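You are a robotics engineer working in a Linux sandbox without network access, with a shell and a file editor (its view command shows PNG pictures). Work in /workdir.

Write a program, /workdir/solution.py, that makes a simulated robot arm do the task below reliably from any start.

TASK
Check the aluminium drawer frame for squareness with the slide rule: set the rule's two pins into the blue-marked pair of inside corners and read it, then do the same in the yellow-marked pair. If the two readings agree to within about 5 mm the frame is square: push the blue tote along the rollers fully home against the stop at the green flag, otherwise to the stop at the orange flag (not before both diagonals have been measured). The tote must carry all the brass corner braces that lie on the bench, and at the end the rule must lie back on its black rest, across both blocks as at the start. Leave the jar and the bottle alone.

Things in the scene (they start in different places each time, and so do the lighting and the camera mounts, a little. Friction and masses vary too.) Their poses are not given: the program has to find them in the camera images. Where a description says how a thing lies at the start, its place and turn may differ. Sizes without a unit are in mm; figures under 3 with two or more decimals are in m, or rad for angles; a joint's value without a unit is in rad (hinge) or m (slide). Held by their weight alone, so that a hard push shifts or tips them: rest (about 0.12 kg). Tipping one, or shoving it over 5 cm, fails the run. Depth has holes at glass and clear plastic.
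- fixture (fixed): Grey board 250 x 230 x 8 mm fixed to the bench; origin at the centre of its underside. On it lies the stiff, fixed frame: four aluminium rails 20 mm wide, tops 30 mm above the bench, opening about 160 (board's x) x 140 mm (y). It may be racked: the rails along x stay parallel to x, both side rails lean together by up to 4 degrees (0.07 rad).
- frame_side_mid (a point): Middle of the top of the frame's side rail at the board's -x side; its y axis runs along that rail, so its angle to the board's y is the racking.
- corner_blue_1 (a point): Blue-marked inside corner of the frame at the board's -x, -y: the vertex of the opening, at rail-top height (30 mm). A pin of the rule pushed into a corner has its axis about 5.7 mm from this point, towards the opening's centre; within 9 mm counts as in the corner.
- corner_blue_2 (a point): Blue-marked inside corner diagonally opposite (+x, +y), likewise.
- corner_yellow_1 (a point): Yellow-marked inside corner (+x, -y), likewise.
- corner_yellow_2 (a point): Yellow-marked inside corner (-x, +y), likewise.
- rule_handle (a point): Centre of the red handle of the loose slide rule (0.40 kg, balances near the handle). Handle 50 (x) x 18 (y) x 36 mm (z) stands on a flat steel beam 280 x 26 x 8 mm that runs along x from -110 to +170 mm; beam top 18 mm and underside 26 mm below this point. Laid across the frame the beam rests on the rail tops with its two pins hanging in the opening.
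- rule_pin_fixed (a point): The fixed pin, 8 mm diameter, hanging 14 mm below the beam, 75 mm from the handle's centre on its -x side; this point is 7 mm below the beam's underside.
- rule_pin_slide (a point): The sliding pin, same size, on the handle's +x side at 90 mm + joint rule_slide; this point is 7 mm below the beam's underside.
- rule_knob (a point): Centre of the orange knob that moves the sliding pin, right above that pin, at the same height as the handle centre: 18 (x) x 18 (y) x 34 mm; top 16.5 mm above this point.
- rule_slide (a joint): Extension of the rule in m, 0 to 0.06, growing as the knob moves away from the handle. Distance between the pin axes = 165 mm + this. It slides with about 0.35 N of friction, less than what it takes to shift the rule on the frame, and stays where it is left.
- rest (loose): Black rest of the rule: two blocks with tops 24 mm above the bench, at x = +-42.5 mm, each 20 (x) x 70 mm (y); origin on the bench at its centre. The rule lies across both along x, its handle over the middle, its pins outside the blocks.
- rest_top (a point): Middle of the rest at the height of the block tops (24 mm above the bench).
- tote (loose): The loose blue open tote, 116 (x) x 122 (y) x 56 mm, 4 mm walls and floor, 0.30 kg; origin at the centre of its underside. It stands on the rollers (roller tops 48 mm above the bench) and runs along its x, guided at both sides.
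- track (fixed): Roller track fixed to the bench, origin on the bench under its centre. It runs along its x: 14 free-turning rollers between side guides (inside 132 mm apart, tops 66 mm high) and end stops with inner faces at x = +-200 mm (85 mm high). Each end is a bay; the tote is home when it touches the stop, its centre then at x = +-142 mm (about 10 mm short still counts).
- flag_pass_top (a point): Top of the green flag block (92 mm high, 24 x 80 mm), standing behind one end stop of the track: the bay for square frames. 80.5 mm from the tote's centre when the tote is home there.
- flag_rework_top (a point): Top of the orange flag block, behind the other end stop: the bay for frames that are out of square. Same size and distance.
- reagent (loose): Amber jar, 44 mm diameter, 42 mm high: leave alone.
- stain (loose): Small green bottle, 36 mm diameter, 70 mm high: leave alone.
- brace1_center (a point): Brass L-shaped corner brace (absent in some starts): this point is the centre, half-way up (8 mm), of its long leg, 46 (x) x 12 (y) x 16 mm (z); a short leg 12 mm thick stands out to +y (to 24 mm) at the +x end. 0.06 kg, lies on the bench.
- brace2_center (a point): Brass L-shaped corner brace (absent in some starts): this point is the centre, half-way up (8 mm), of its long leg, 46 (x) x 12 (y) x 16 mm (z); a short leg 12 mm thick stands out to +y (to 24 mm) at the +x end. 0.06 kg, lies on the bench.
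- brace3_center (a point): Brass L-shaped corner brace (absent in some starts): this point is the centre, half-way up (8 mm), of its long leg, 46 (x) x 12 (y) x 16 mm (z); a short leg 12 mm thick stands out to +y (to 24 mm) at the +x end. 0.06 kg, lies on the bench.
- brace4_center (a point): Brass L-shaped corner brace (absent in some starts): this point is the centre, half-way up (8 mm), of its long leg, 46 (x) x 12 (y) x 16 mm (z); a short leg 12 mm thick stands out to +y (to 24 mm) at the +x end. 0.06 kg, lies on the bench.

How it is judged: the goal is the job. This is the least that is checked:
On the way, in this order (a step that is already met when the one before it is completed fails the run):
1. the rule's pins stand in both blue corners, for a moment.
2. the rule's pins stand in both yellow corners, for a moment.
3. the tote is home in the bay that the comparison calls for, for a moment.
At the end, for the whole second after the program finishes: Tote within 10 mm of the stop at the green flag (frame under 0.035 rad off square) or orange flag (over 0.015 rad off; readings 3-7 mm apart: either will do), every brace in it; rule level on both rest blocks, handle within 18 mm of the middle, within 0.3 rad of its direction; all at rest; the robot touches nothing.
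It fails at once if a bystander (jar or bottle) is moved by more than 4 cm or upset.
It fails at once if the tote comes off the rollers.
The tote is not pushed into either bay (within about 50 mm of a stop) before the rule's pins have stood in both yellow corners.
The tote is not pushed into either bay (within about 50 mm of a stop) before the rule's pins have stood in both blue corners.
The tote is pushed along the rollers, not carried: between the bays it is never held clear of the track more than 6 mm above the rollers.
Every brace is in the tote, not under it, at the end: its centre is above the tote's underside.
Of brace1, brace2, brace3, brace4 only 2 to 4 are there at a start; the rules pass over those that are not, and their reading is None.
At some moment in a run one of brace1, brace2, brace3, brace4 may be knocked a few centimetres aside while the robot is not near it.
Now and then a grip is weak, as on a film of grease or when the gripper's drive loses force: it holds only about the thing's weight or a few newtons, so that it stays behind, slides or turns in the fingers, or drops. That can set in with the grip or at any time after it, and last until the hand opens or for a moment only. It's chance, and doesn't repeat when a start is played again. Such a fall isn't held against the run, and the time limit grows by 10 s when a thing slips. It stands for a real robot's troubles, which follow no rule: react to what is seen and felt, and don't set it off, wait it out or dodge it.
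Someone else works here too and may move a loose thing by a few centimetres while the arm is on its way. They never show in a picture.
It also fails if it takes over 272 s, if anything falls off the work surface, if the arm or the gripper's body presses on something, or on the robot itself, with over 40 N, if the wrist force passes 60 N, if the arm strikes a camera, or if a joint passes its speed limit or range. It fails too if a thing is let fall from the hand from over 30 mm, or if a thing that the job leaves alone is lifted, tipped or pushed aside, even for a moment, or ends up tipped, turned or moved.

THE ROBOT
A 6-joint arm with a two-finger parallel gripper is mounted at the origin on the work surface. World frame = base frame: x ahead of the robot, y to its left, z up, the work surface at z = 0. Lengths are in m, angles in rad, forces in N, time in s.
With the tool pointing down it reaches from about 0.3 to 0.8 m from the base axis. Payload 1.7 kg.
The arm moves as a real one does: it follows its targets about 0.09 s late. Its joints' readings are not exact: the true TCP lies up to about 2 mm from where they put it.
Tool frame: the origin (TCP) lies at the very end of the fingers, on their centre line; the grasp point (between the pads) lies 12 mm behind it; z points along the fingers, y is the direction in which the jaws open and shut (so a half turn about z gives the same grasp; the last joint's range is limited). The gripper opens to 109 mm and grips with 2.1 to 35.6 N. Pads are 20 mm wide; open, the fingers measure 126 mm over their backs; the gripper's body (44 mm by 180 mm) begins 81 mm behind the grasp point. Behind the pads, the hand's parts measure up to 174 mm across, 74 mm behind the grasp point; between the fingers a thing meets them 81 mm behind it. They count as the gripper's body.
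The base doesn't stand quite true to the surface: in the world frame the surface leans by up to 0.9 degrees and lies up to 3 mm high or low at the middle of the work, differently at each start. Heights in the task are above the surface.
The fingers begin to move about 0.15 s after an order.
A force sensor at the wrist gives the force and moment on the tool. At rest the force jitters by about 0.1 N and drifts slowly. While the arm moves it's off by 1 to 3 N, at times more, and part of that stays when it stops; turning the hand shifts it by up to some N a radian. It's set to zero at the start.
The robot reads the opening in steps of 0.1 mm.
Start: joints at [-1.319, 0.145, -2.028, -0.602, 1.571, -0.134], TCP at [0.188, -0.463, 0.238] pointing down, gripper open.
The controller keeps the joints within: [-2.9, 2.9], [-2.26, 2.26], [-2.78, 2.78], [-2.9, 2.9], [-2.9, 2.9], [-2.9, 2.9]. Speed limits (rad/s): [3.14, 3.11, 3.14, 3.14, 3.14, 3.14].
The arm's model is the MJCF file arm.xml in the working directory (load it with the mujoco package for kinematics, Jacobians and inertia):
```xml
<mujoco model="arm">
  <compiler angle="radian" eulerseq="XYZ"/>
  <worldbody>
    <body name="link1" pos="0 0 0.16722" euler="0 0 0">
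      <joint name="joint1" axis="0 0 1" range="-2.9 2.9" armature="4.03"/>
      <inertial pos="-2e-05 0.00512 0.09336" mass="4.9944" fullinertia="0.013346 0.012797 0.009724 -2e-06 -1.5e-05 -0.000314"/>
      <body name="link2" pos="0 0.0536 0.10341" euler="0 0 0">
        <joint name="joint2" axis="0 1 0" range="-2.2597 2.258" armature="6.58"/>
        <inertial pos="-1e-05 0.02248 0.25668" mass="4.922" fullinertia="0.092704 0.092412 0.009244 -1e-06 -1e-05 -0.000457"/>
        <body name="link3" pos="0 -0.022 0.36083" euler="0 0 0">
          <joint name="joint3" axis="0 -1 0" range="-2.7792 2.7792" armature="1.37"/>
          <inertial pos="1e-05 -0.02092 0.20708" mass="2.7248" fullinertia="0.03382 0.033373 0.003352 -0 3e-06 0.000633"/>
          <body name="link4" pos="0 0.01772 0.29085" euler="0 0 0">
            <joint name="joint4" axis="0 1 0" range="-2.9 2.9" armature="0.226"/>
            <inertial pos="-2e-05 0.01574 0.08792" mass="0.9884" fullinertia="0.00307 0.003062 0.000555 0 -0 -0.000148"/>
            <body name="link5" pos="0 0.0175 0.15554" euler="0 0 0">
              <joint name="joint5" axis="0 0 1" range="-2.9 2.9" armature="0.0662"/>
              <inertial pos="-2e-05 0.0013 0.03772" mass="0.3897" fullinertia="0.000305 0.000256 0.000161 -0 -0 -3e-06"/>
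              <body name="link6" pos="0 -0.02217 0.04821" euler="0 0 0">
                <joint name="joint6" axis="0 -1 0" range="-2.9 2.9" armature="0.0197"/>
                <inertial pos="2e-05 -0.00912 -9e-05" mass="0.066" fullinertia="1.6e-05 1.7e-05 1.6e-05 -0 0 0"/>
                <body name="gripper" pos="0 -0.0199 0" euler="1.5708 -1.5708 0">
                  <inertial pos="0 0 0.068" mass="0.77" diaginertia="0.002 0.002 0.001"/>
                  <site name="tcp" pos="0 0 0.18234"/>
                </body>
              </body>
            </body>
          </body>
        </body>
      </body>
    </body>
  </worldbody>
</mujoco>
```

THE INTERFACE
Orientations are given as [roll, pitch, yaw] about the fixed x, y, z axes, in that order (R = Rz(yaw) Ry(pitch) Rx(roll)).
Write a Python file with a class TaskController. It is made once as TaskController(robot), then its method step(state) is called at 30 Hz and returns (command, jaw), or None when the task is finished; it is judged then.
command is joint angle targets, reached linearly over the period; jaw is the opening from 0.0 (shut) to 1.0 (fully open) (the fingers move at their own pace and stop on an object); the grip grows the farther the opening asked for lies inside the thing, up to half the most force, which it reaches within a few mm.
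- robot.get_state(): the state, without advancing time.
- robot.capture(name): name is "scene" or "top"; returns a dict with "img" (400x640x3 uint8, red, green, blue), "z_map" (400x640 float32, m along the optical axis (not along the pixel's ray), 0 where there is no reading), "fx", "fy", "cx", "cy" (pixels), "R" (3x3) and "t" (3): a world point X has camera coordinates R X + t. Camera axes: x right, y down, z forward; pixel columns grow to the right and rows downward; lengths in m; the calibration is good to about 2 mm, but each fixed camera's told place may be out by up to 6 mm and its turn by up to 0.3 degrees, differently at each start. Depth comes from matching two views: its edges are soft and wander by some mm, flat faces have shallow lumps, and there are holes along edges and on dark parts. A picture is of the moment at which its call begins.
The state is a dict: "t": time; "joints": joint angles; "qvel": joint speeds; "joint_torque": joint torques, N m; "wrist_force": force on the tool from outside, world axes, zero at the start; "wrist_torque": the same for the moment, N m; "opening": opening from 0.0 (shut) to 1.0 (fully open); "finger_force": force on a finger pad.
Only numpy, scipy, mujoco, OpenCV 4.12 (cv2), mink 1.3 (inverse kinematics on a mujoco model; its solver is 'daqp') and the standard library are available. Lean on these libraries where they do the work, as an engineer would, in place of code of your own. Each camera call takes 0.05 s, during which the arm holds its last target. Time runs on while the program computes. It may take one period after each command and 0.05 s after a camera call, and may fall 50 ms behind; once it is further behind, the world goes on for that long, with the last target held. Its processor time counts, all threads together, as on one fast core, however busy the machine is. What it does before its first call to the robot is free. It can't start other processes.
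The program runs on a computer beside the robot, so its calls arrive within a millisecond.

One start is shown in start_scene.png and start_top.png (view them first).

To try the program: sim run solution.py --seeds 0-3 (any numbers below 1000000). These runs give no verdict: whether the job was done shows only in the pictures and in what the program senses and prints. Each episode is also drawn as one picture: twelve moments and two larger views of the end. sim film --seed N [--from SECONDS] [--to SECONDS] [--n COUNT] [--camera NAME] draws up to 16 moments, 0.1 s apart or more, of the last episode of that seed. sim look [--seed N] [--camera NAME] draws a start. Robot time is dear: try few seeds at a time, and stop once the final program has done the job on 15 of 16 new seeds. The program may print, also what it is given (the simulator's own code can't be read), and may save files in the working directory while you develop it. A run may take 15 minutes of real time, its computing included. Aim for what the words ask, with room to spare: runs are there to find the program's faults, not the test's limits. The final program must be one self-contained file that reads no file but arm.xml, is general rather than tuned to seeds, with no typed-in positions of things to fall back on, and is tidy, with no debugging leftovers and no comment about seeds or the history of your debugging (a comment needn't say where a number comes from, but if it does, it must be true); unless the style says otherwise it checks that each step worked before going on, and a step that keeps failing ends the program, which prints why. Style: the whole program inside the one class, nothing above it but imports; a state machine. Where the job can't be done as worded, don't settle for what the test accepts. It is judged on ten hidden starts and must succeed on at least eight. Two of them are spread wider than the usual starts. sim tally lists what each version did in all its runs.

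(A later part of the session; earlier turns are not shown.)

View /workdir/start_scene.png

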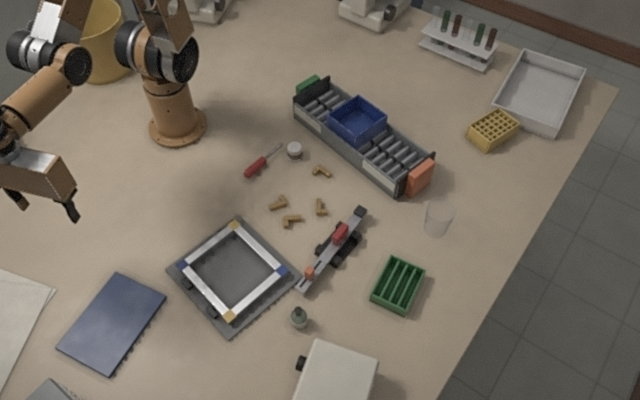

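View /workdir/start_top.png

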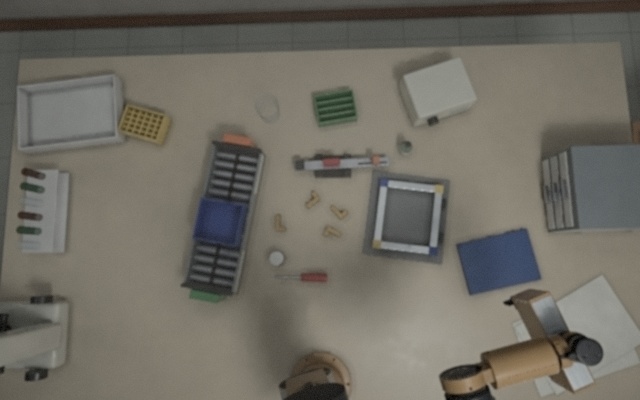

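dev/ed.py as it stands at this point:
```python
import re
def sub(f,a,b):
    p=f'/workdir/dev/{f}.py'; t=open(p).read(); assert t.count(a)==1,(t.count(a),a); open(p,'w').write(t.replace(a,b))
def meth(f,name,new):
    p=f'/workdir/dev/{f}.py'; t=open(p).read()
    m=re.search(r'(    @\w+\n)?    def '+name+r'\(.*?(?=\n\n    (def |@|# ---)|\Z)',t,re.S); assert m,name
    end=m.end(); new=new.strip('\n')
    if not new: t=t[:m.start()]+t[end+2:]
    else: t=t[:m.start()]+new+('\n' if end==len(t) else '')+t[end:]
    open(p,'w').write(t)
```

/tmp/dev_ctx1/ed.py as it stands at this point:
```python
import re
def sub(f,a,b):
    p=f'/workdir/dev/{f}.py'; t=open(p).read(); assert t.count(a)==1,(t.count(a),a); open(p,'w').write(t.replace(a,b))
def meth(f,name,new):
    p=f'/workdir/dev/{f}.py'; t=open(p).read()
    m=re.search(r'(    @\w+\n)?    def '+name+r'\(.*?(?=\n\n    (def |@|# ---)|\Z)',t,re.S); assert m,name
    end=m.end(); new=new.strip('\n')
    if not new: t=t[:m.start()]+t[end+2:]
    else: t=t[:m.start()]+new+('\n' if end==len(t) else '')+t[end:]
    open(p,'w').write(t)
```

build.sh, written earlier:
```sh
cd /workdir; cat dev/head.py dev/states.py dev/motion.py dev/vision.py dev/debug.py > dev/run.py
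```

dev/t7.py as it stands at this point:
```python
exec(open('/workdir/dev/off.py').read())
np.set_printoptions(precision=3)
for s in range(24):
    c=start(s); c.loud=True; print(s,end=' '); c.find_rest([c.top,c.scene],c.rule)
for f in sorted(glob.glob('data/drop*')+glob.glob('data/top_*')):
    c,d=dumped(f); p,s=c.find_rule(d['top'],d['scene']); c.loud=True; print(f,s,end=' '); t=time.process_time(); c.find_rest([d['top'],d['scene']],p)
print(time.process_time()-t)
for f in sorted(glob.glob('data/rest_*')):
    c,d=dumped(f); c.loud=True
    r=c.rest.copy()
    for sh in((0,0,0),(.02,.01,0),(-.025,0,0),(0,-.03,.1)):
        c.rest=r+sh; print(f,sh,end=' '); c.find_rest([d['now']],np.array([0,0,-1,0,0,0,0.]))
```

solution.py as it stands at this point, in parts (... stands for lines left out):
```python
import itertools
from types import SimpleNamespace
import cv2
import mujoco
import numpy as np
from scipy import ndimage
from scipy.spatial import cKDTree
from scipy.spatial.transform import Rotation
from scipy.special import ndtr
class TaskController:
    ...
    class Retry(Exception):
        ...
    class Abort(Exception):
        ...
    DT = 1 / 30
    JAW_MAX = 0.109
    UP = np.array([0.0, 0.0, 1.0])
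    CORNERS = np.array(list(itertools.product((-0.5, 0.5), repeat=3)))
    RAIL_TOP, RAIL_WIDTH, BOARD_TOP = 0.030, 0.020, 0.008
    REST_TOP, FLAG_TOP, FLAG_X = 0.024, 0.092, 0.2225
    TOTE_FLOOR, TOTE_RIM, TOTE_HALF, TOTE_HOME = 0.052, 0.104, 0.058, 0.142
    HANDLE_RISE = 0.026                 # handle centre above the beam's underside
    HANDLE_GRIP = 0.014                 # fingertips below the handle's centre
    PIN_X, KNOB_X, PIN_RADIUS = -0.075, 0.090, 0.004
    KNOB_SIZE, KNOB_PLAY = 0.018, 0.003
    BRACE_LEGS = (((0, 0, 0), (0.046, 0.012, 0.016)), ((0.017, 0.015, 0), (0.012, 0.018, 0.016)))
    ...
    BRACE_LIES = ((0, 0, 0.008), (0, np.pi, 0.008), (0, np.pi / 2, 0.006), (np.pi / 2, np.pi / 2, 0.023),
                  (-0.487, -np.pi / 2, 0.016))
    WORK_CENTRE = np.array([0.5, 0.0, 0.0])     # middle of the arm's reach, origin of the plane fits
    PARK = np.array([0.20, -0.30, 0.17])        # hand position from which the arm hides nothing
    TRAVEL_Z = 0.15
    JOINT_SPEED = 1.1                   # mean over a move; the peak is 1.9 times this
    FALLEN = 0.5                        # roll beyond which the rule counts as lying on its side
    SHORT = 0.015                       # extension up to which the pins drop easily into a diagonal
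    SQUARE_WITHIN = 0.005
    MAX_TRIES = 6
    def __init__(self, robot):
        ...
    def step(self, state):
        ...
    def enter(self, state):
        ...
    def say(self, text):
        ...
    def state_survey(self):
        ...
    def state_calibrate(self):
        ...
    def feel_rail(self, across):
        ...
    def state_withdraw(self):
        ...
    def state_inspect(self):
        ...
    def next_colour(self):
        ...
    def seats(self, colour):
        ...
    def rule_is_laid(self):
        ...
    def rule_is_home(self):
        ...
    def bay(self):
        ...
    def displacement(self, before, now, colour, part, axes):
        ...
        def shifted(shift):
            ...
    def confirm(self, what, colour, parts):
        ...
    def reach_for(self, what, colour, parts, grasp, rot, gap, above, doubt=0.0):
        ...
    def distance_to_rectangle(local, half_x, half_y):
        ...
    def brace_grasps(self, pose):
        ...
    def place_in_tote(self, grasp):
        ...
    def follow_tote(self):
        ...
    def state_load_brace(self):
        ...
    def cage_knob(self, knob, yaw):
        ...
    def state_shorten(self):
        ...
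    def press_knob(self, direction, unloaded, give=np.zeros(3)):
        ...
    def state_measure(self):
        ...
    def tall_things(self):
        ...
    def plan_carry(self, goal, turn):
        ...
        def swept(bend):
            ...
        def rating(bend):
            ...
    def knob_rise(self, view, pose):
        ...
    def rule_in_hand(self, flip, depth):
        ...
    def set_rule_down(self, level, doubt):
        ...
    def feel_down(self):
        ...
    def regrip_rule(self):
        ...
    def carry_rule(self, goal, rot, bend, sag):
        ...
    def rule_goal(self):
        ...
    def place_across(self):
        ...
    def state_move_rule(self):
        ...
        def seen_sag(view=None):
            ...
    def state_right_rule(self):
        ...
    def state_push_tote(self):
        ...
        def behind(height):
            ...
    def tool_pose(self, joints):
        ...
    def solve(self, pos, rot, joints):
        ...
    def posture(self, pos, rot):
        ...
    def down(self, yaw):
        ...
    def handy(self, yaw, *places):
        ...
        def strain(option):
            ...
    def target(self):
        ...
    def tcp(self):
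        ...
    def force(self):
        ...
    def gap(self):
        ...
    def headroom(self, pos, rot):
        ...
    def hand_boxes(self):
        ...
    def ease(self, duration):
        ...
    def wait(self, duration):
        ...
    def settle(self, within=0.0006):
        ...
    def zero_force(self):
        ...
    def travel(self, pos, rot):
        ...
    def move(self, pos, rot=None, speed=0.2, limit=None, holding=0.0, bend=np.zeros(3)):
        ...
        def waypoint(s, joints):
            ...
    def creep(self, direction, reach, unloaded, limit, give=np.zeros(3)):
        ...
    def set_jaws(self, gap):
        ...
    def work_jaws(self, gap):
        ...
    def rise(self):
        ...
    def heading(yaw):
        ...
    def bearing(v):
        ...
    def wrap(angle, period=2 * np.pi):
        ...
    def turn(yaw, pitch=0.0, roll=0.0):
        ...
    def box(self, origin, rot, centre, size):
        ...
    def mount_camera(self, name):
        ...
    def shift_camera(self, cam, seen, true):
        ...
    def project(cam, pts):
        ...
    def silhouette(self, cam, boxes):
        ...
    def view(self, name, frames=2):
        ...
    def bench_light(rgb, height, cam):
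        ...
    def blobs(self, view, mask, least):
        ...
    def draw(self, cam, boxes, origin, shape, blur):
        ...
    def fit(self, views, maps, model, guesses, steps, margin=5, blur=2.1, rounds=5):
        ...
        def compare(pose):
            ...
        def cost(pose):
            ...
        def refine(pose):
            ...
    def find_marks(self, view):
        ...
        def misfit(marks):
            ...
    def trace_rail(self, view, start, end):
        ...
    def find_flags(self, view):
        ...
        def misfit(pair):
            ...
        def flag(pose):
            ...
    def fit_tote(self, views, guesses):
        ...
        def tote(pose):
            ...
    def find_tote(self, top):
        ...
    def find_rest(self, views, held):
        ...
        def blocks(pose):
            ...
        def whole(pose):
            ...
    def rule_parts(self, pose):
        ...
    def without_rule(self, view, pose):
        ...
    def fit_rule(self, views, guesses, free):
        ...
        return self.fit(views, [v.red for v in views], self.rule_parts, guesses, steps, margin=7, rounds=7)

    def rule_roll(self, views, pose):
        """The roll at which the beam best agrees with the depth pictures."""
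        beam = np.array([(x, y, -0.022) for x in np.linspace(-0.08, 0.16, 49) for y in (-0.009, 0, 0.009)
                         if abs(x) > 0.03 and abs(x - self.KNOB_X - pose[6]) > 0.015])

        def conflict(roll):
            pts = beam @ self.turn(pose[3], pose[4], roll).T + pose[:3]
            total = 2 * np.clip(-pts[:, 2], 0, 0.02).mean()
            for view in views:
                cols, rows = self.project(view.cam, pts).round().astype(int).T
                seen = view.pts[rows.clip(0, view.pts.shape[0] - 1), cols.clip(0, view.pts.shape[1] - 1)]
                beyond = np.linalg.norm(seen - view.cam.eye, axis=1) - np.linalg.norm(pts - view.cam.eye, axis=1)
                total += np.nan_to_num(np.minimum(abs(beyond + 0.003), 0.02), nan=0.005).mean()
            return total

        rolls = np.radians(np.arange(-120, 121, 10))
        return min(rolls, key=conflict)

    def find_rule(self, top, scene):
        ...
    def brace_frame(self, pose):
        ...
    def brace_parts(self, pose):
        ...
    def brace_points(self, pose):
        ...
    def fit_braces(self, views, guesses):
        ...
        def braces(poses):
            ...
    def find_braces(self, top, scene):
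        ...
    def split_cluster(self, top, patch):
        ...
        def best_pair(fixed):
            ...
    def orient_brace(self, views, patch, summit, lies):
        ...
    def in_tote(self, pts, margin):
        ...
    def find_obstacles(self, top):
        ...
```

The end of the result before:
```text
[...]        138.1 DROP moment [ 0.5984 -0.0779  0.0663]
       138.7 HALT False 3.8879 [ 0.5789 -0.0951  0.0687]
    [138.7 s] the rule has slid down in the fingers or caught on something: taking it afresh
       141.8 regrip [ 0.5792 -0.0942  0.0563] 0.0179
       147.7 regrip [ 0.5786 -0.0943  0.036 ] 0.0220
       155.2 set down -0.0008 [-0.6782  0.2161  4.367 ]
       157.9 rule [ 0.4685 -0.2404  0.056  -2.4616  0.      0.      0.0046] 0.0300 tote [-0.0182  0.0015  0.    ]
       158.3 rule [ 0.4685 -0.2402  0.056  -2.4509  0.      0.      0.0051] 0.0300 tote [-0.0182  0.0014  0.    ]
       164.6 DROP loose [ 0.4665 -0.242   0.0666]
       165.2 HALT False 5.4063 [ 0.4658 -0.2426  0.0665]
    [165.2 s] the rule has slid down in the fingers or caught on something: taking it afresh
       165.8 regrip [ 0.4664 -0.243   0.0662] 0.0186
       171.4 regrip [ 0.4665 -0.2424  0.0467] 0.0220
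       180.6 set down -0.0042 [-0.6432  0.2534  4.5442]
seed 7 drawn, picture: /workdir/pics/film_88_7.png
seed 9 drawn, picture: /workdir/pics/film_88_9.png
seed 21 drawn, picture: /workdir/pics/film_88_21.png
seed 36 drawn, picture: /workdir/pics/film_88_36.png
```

```bash
cd /workdir && python - <<'E'
import sys; sys.path.insert(0,'dev'); from ed import *
sub('states','''            self.note("HALT", caught, lighter, self.tcp)
''','''            self.note("HALT", caught, lighter, self.tcp)
            if self.gap < 0.01:
                raise self.Retry("the rule slipped out of the fingers")
''')
E
cat > dev/x6.py <<'E'

    _insp=state_inspect
    def state_inspect(self):
        try: r=yield from self._insp()
        finally:
            if self.sensed['t']>40: self.dump('half',top=self.top,scene=self.scene,marks=self.marks,rest=self.rest)
        return r
    _step3=step
    def step(self,st):
        return None if st['t']>51 else self._step3(st)
E
sh dev/build.sh; cat dev/run.py dev/x5.py dev/x6.py > dev/exp.py; timeout 1200 sim run dev/exp.py --seeds 36 > dev/o7.txt 2>&1; grep -E "seed|DROP|HALT|s\]|rule \[|Error|line " dev/o7.txt | cut -c1-200; ls data | grep -v '^s[0-9]' | tr '\n' ' '; cat dev/off.py dev/t10.py
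```

```text
seed 36: ran (52.33 s, 0.81 s of it while the program computed)
        18.2 rule [ 0.6728 -0.0453  0.05   -1.6082  0.      0.      0.0462] 0.0240 tote [-0.0182  0.0015  0.    ]
        26.2 rule [ 0.673  -0.0455  0.05   -1.6123  0.      0.      0.0072] 0.0240 tote [-0.0182  0.0015  0.    ]
        33.0 DROP loose [ 0.6179 -0.0767  0.0662]
        33.7 HALT False 3.3382 [ 0.5954 -0.0929  0.0677]
    [ 33.7 s] the rule has slid down in the fingers or caught on something: taking it afresh
    [ 45.8 s] move_rule: the thing slipped out of the fingers
        48.1 rule [ 0.6318 -0.0996  0.0276 -1.5945 -0.0572 -0.6981  0.009 ] None tote [-0.0182  0.0015  0.    ]
seed 36 drawn, picture: /workdir/pics/film_89_36.png
drop_549_25.pkl drop_571_26.pkl drop_601_26.pkl drop_613_25.pkl exp.pkl half_546_48.pkl rest_551_118.pkl rest_562_193.pkl rest_601_120.pkl rest_610_149.pkl top_549_29.pkl top_549_47.pkl top_549_57.pkl top_601_30.pkl top_601_46.pkl top_613_30.pkl top_613_45.pkl top_613_58.pkl import sys,time,glob; sys.path.insert(0,'/workdir/dev'); import os; os.chdir('/workdir')
from u import *
exec(''.join(open(f'dev/{f}.py').read() for f in('head','states','motion','vision'))+"\n    def note(s,*a): s.loud and print(*a)\n    loud=False\n")
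class R:
    def __init__(s,d): s.d=d; s.i=0
    def capture(s,n): s.i+=1; return s.d[n][s.i%len(s.d[n])]
def start(s):
    d=load(s); c=TaskController(R(d)); c.sensed=d['st']; c.command=d['st']['joints']
    for _ in c.state_survey(): pass
    c.calibrated=True
    g=c.state_inspect()
    try:
        while 1: next(g)
    except StopIteration as e: c.nxt=e.value
    return c
def dumped(f):
    d=pickle.load(open(f,'rb')); c=TaskController(None); c.marks=d.get('marks'); c.rest=d['rest']; c.height_bias=d.get('bias',-.002); return c,d
exec(open('/workdir/dev/off.py').read())
np.set_printoptions(precision=0); rng=np.random.default_rng(1); bad=0;n=0
for s in range(56):
    c=start(s); r0=c.rule.copy(); rest=c.find_rest([c.top,c.scene],c.rule)
    o=c.obstacles; l=(o-r0[:3])@c.turn(r0[3])-(.03,0,0); o=o[c.distance_to_rectangle(l,.14,.013)>.008]
    onf=np.linalg.norm(o[:,:2]-c.marks.mean(0)[:2],axis=1)<.135; o=o[(o[:,2]>.037)&~onf]
    def clr(p,y): return c.distance_to_rectangle((o-np.r_[p[:2],0])@c.turn(y)-(.03,0,0),.14,.013).min()*1e3
    c.rule[6]=.007; out=[clr(r0,r0[3]),clr(rest,rest[2])]; H=[]; c.obstacles=o
    for g,y in(c.diagonal_goal('blue'),c.diagonal_goal('yellow'),(np.r_[rest[:2],.05],rest[2])):
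        b,h=c.plan_carry(g,c.wrap(y-c.rule[3])); H+=[np.linalg.norm(b)*1e3,h*1e3]; c.rule[:3]=g; c.rule[3]=y; out.append(clr(g,y))
    P=[p for p in c.blobs(c.top,(c.top.yellow>.07)&(c.top.red<.4*c.top.yellow+.03),30) if np.linalg.norm(c.marks-p.at,axis=1).min()>.015 and p.at[2]<.02]
    single=len(c.split_cluster(c.top,P[0]))
    # move one brace's picture up against another
    A,B=c.braces[:2]; d=c.heading(rng.uniform(0,6.28)); pa=c.brace_points(A); B2=B.copy()
    for t in np.arange(.07,0,-.001):
        B2[:2]=(A[:3]+d*t)[:2]
        if cKDTree(pa[:,:2]).query(c.brace_points(B2)[:,:2])[0].min()<.002: break
    m=lambda b: cv2.dilate(c.silhouette(c.top.cam,c.brace_parts(b)[0]).astype(np.uint8),np.ones((11,11)))
    sh=c.project(c.top.cam,B2[:3]+.01*c.UP)-c.project(c.top.cam,B[:3]+.01*c.UP)
    Y=c.top.yellow*m(A)+cv2.warpAffine(c.top.yellow*m(B),np.float32([[1,0,sh[0]],[0,1,sh[1]]]),(640,400))
    rays=c.top.cam.rays@c.top.cam.rot; pts=c.top.cam.eye+rays*((.011-c.top.cam.eye[2])/rays[...,2:])
    v=SimpleNamespace(**{**vars(c.top),'yellow':Y,'pts':pts,'height':pts[...,2]}); p=max(c.blobs(v,Y>.07,30),key=lambda b:b.area)
    cl=c.split_cluster(v,p); f=c.fit_braces([v],np.ravel(cl)).pose.reshape(-1,5)
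    err=max(min(cKDTree(c.brace_points(q)[:,:2]).query(c.brace_points(b)[:,:2])[0].max() for q in f) for b in(A,B2))*1e3
    print(s,np.array(out),np.array(H),'single',single,'pair',len(cl),'err %.0f area %d'%(err,p.area*1e6))
```

```bash
cd /workdir && python - <<'E'
import sys; sys.path.insert(0,'dev'); from ed import *
sub('vision','''        """The roll at which the beam best agrees with the depth pictures."""''','''        """The roll at which the beam best agrees with the depth pictures and nothing reaches into the bench."""''')
sub('vision','''
        def conflict(roll):
            pts = beam @ self.turn(pose[3], pose[4], roll).T + pose[:3]
            total = 2 * np.clip(-pts[:, 2], 0, 0.02).mean()
''','''        tips = np.array([(x, 0, -0.040) for x in (self.PIN_X, self.KNOB_X + pose[6])])

        def conflict(roll):
            pts, pins = (part @ self.turn(pose[3], pose[4], roll).T + pose[:3] for part in (beam, tips))
            total = 2 * np.clip(-pts[:, 2], 0, 0.02).mean() + np.clip(-0.003 - pins[:, 2], 0, 0.02).mean()
''')
E
cat > dev/t12.py <<'E'
exec(open('/workdir/dev/off.py').read())
np.set_printoptions(precision=3,suppress=True)
for f in sorted(glob.glob('data/half*')+glob.glob('data/top_*')):
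    c,d=dumped(f)
    orig=c.rule_roll
    def rr(views,pose):
        r=orig(views,pose); print('   roll',round(np.degrees(r)),pose,end=''); return r
    c.rule_roll=rr
    try: print('\n',f,*c.find_rule(d['top'],d['scene']))
    except Exception as e: print(f,e)
E
python dev/t12.py; cat dev/t8.py
```

```text
   roll -70 [ 0.632 -0.1    0.019 -1.604 -0.043  1.571  0.008]   roll -60 [ 0.634 -0.099  0.021 -1.613 -0.019 -1.222  0.007]
 data/half_546_48.pkl [ 0.634 -0.099  0.021 -1.613 -0.019 -1.047  0.007] None
   roll 70 [ 0.557  0.013  0.019 -2.184 -0.01   1.571  0.008]   roll 80 [ 0.554  0.015  0.019 -2.169 -0.045  1.222  0.009]
 data/top_549_29.pkl [ 0.554  0.015  0.019 -2.169 -0.045  1.396  0.009] None
   roll 0 [ 0.484 -0.241  0.055 -2.275 -0.02   0.     0.009]
 data/top_549_47.pkl [ 0.485 -0.241  0.056 -2.287  0.     0.     0.009] 0.03
   roll 0 [ 0.482 -0.24   0.055 -2.293  0.004  0.     0.01 ]
 data/top_549_57.pkl [ 0.483 -0.241  0.056 -2.304  0.     0.     0.009] 0.03
   roll 0 [ 0.507 -0.184  0.059 -1.791 -0.07   0.     0.012]
 data/top_601_30.pkl [ 0.508 -0.183  0.06  -1.793 -0.085  0.     0.013] None
   roll -10 [ 0.513 -0.2    0.055 -2.55  -0.046  0.     0.012]
 data/top_601_46.pkl [ 0.514 -0.2    0.056 -2.572  0.     0.     0.012] 0.03
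   roll 90 [ 0.514  0.032  0.016 -1.904  0.043  1.571  0.001]   roll 90 [ 0.513  0.032  0.016 -1.893 -0.008  1.571  0.001]
 data/top_613_30.pkl [ 0.513  0.032  0.016 -1.893 -0.008  1.571  0.001] None
   roll 0 [ 0.517 -0.25   0.062 -2.582  0.046  0.     0.001]
 data/top_613_45.pkl [ 0.517 -0.249  0.064 -2.589  0.077  0.     0.002] None
   roll 0 [ 0.525 -0.263  0.054 -2.617  0.007  0.     0.002]
 data/top_613_58.pkl [ 0.525 -0.262  0.056 -2.597  0.     0.     0.002] 0.03
exec(open('/workdir/dev/off.py').read())
np.set_printoptions(precision=2); T=[]
for s in range(56):
    t0=time.process_time()
    try: c=start(s)
    except Exception as e: print(s,'FAIL',repr(e)); continue
    pk=[]
    for v in(c.top,c.scene):
        u=c.project(v.cam,c.marks).round().astype(int); pk+=[v.blue[u[:2,1],u[:2,0]].min(),v.yellow[u[2:,1],u[2:,0]].min()]
        m=c.project(v.cam,(c.marks[:2,None]+c.marks[2:]).reshape(-1,3)/2).round().astype(int); pk+=[v.blue[m[:,1],m[:,0]].max()]
    M=[c.find_marks(v) for v in(c.top,c.scene)]; df=[(np.linalg.norm(m[0]-m[1])-np.linalg.norm(m[2]-m[3]))*1e3 for m in M]
    k=c.project(c.top.cam,c.rule_parts(c.rule)[1][0].mean(0)).round().astype(int)
    bp=min(c.top.yellow[tuple(c.project(c.top.cam,c.brace_points(b)).round().astype(int).T[::-1])].max() for b in c.braces)
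    print(s,[int(b.area*1e6) for b in c.blobs(c.top,(c.top.yellow>.07)&(c.top.red<.4*c.top.yellow+.03)&(c.top.height<.125),20)],c.nxt,len(c.braces),c.rule_support,np.array(pk),np.array(df),'knob %.2f brass %.2f'%(c.top.red[k[1],k[0]],bp),[int(b[4]) for b in c.braces],'room',[int(max(c.brace_grasps(b),key=lambda g:g.rating).room*1e3) for b in c.braces],[round(max(c.brace_grasps(b),key=lambda g:g.rating).width*1e3) for b in c.braces])
    if s>=40:
        im=np.clip(c.top.rgb[...,::-1]*140,0,255).astype(np.uint8); o=c.obstacles[c.obstacles[:,2]<.03]; u=c.project(c.top.cam,o).round().astype(int); im[u[:,1].clip(0,399),u[:,0].clip(0,639)]=(0,0,255)
        for b in c.braces:
            u=c.project(c.top.cam,c.brace_points(b)).round().astype(int); im[u[:,1],u[:,0]]=(0,255,0)
        T.append(cv2.resize(im[100:320,160:460],None,fx=1.5,fy=1.5))
cv2.imwrite('pics/a.png',np.vstack([np.hstack(T[i:i+4]) for i in range(0,len(T)-3,4)]))
```

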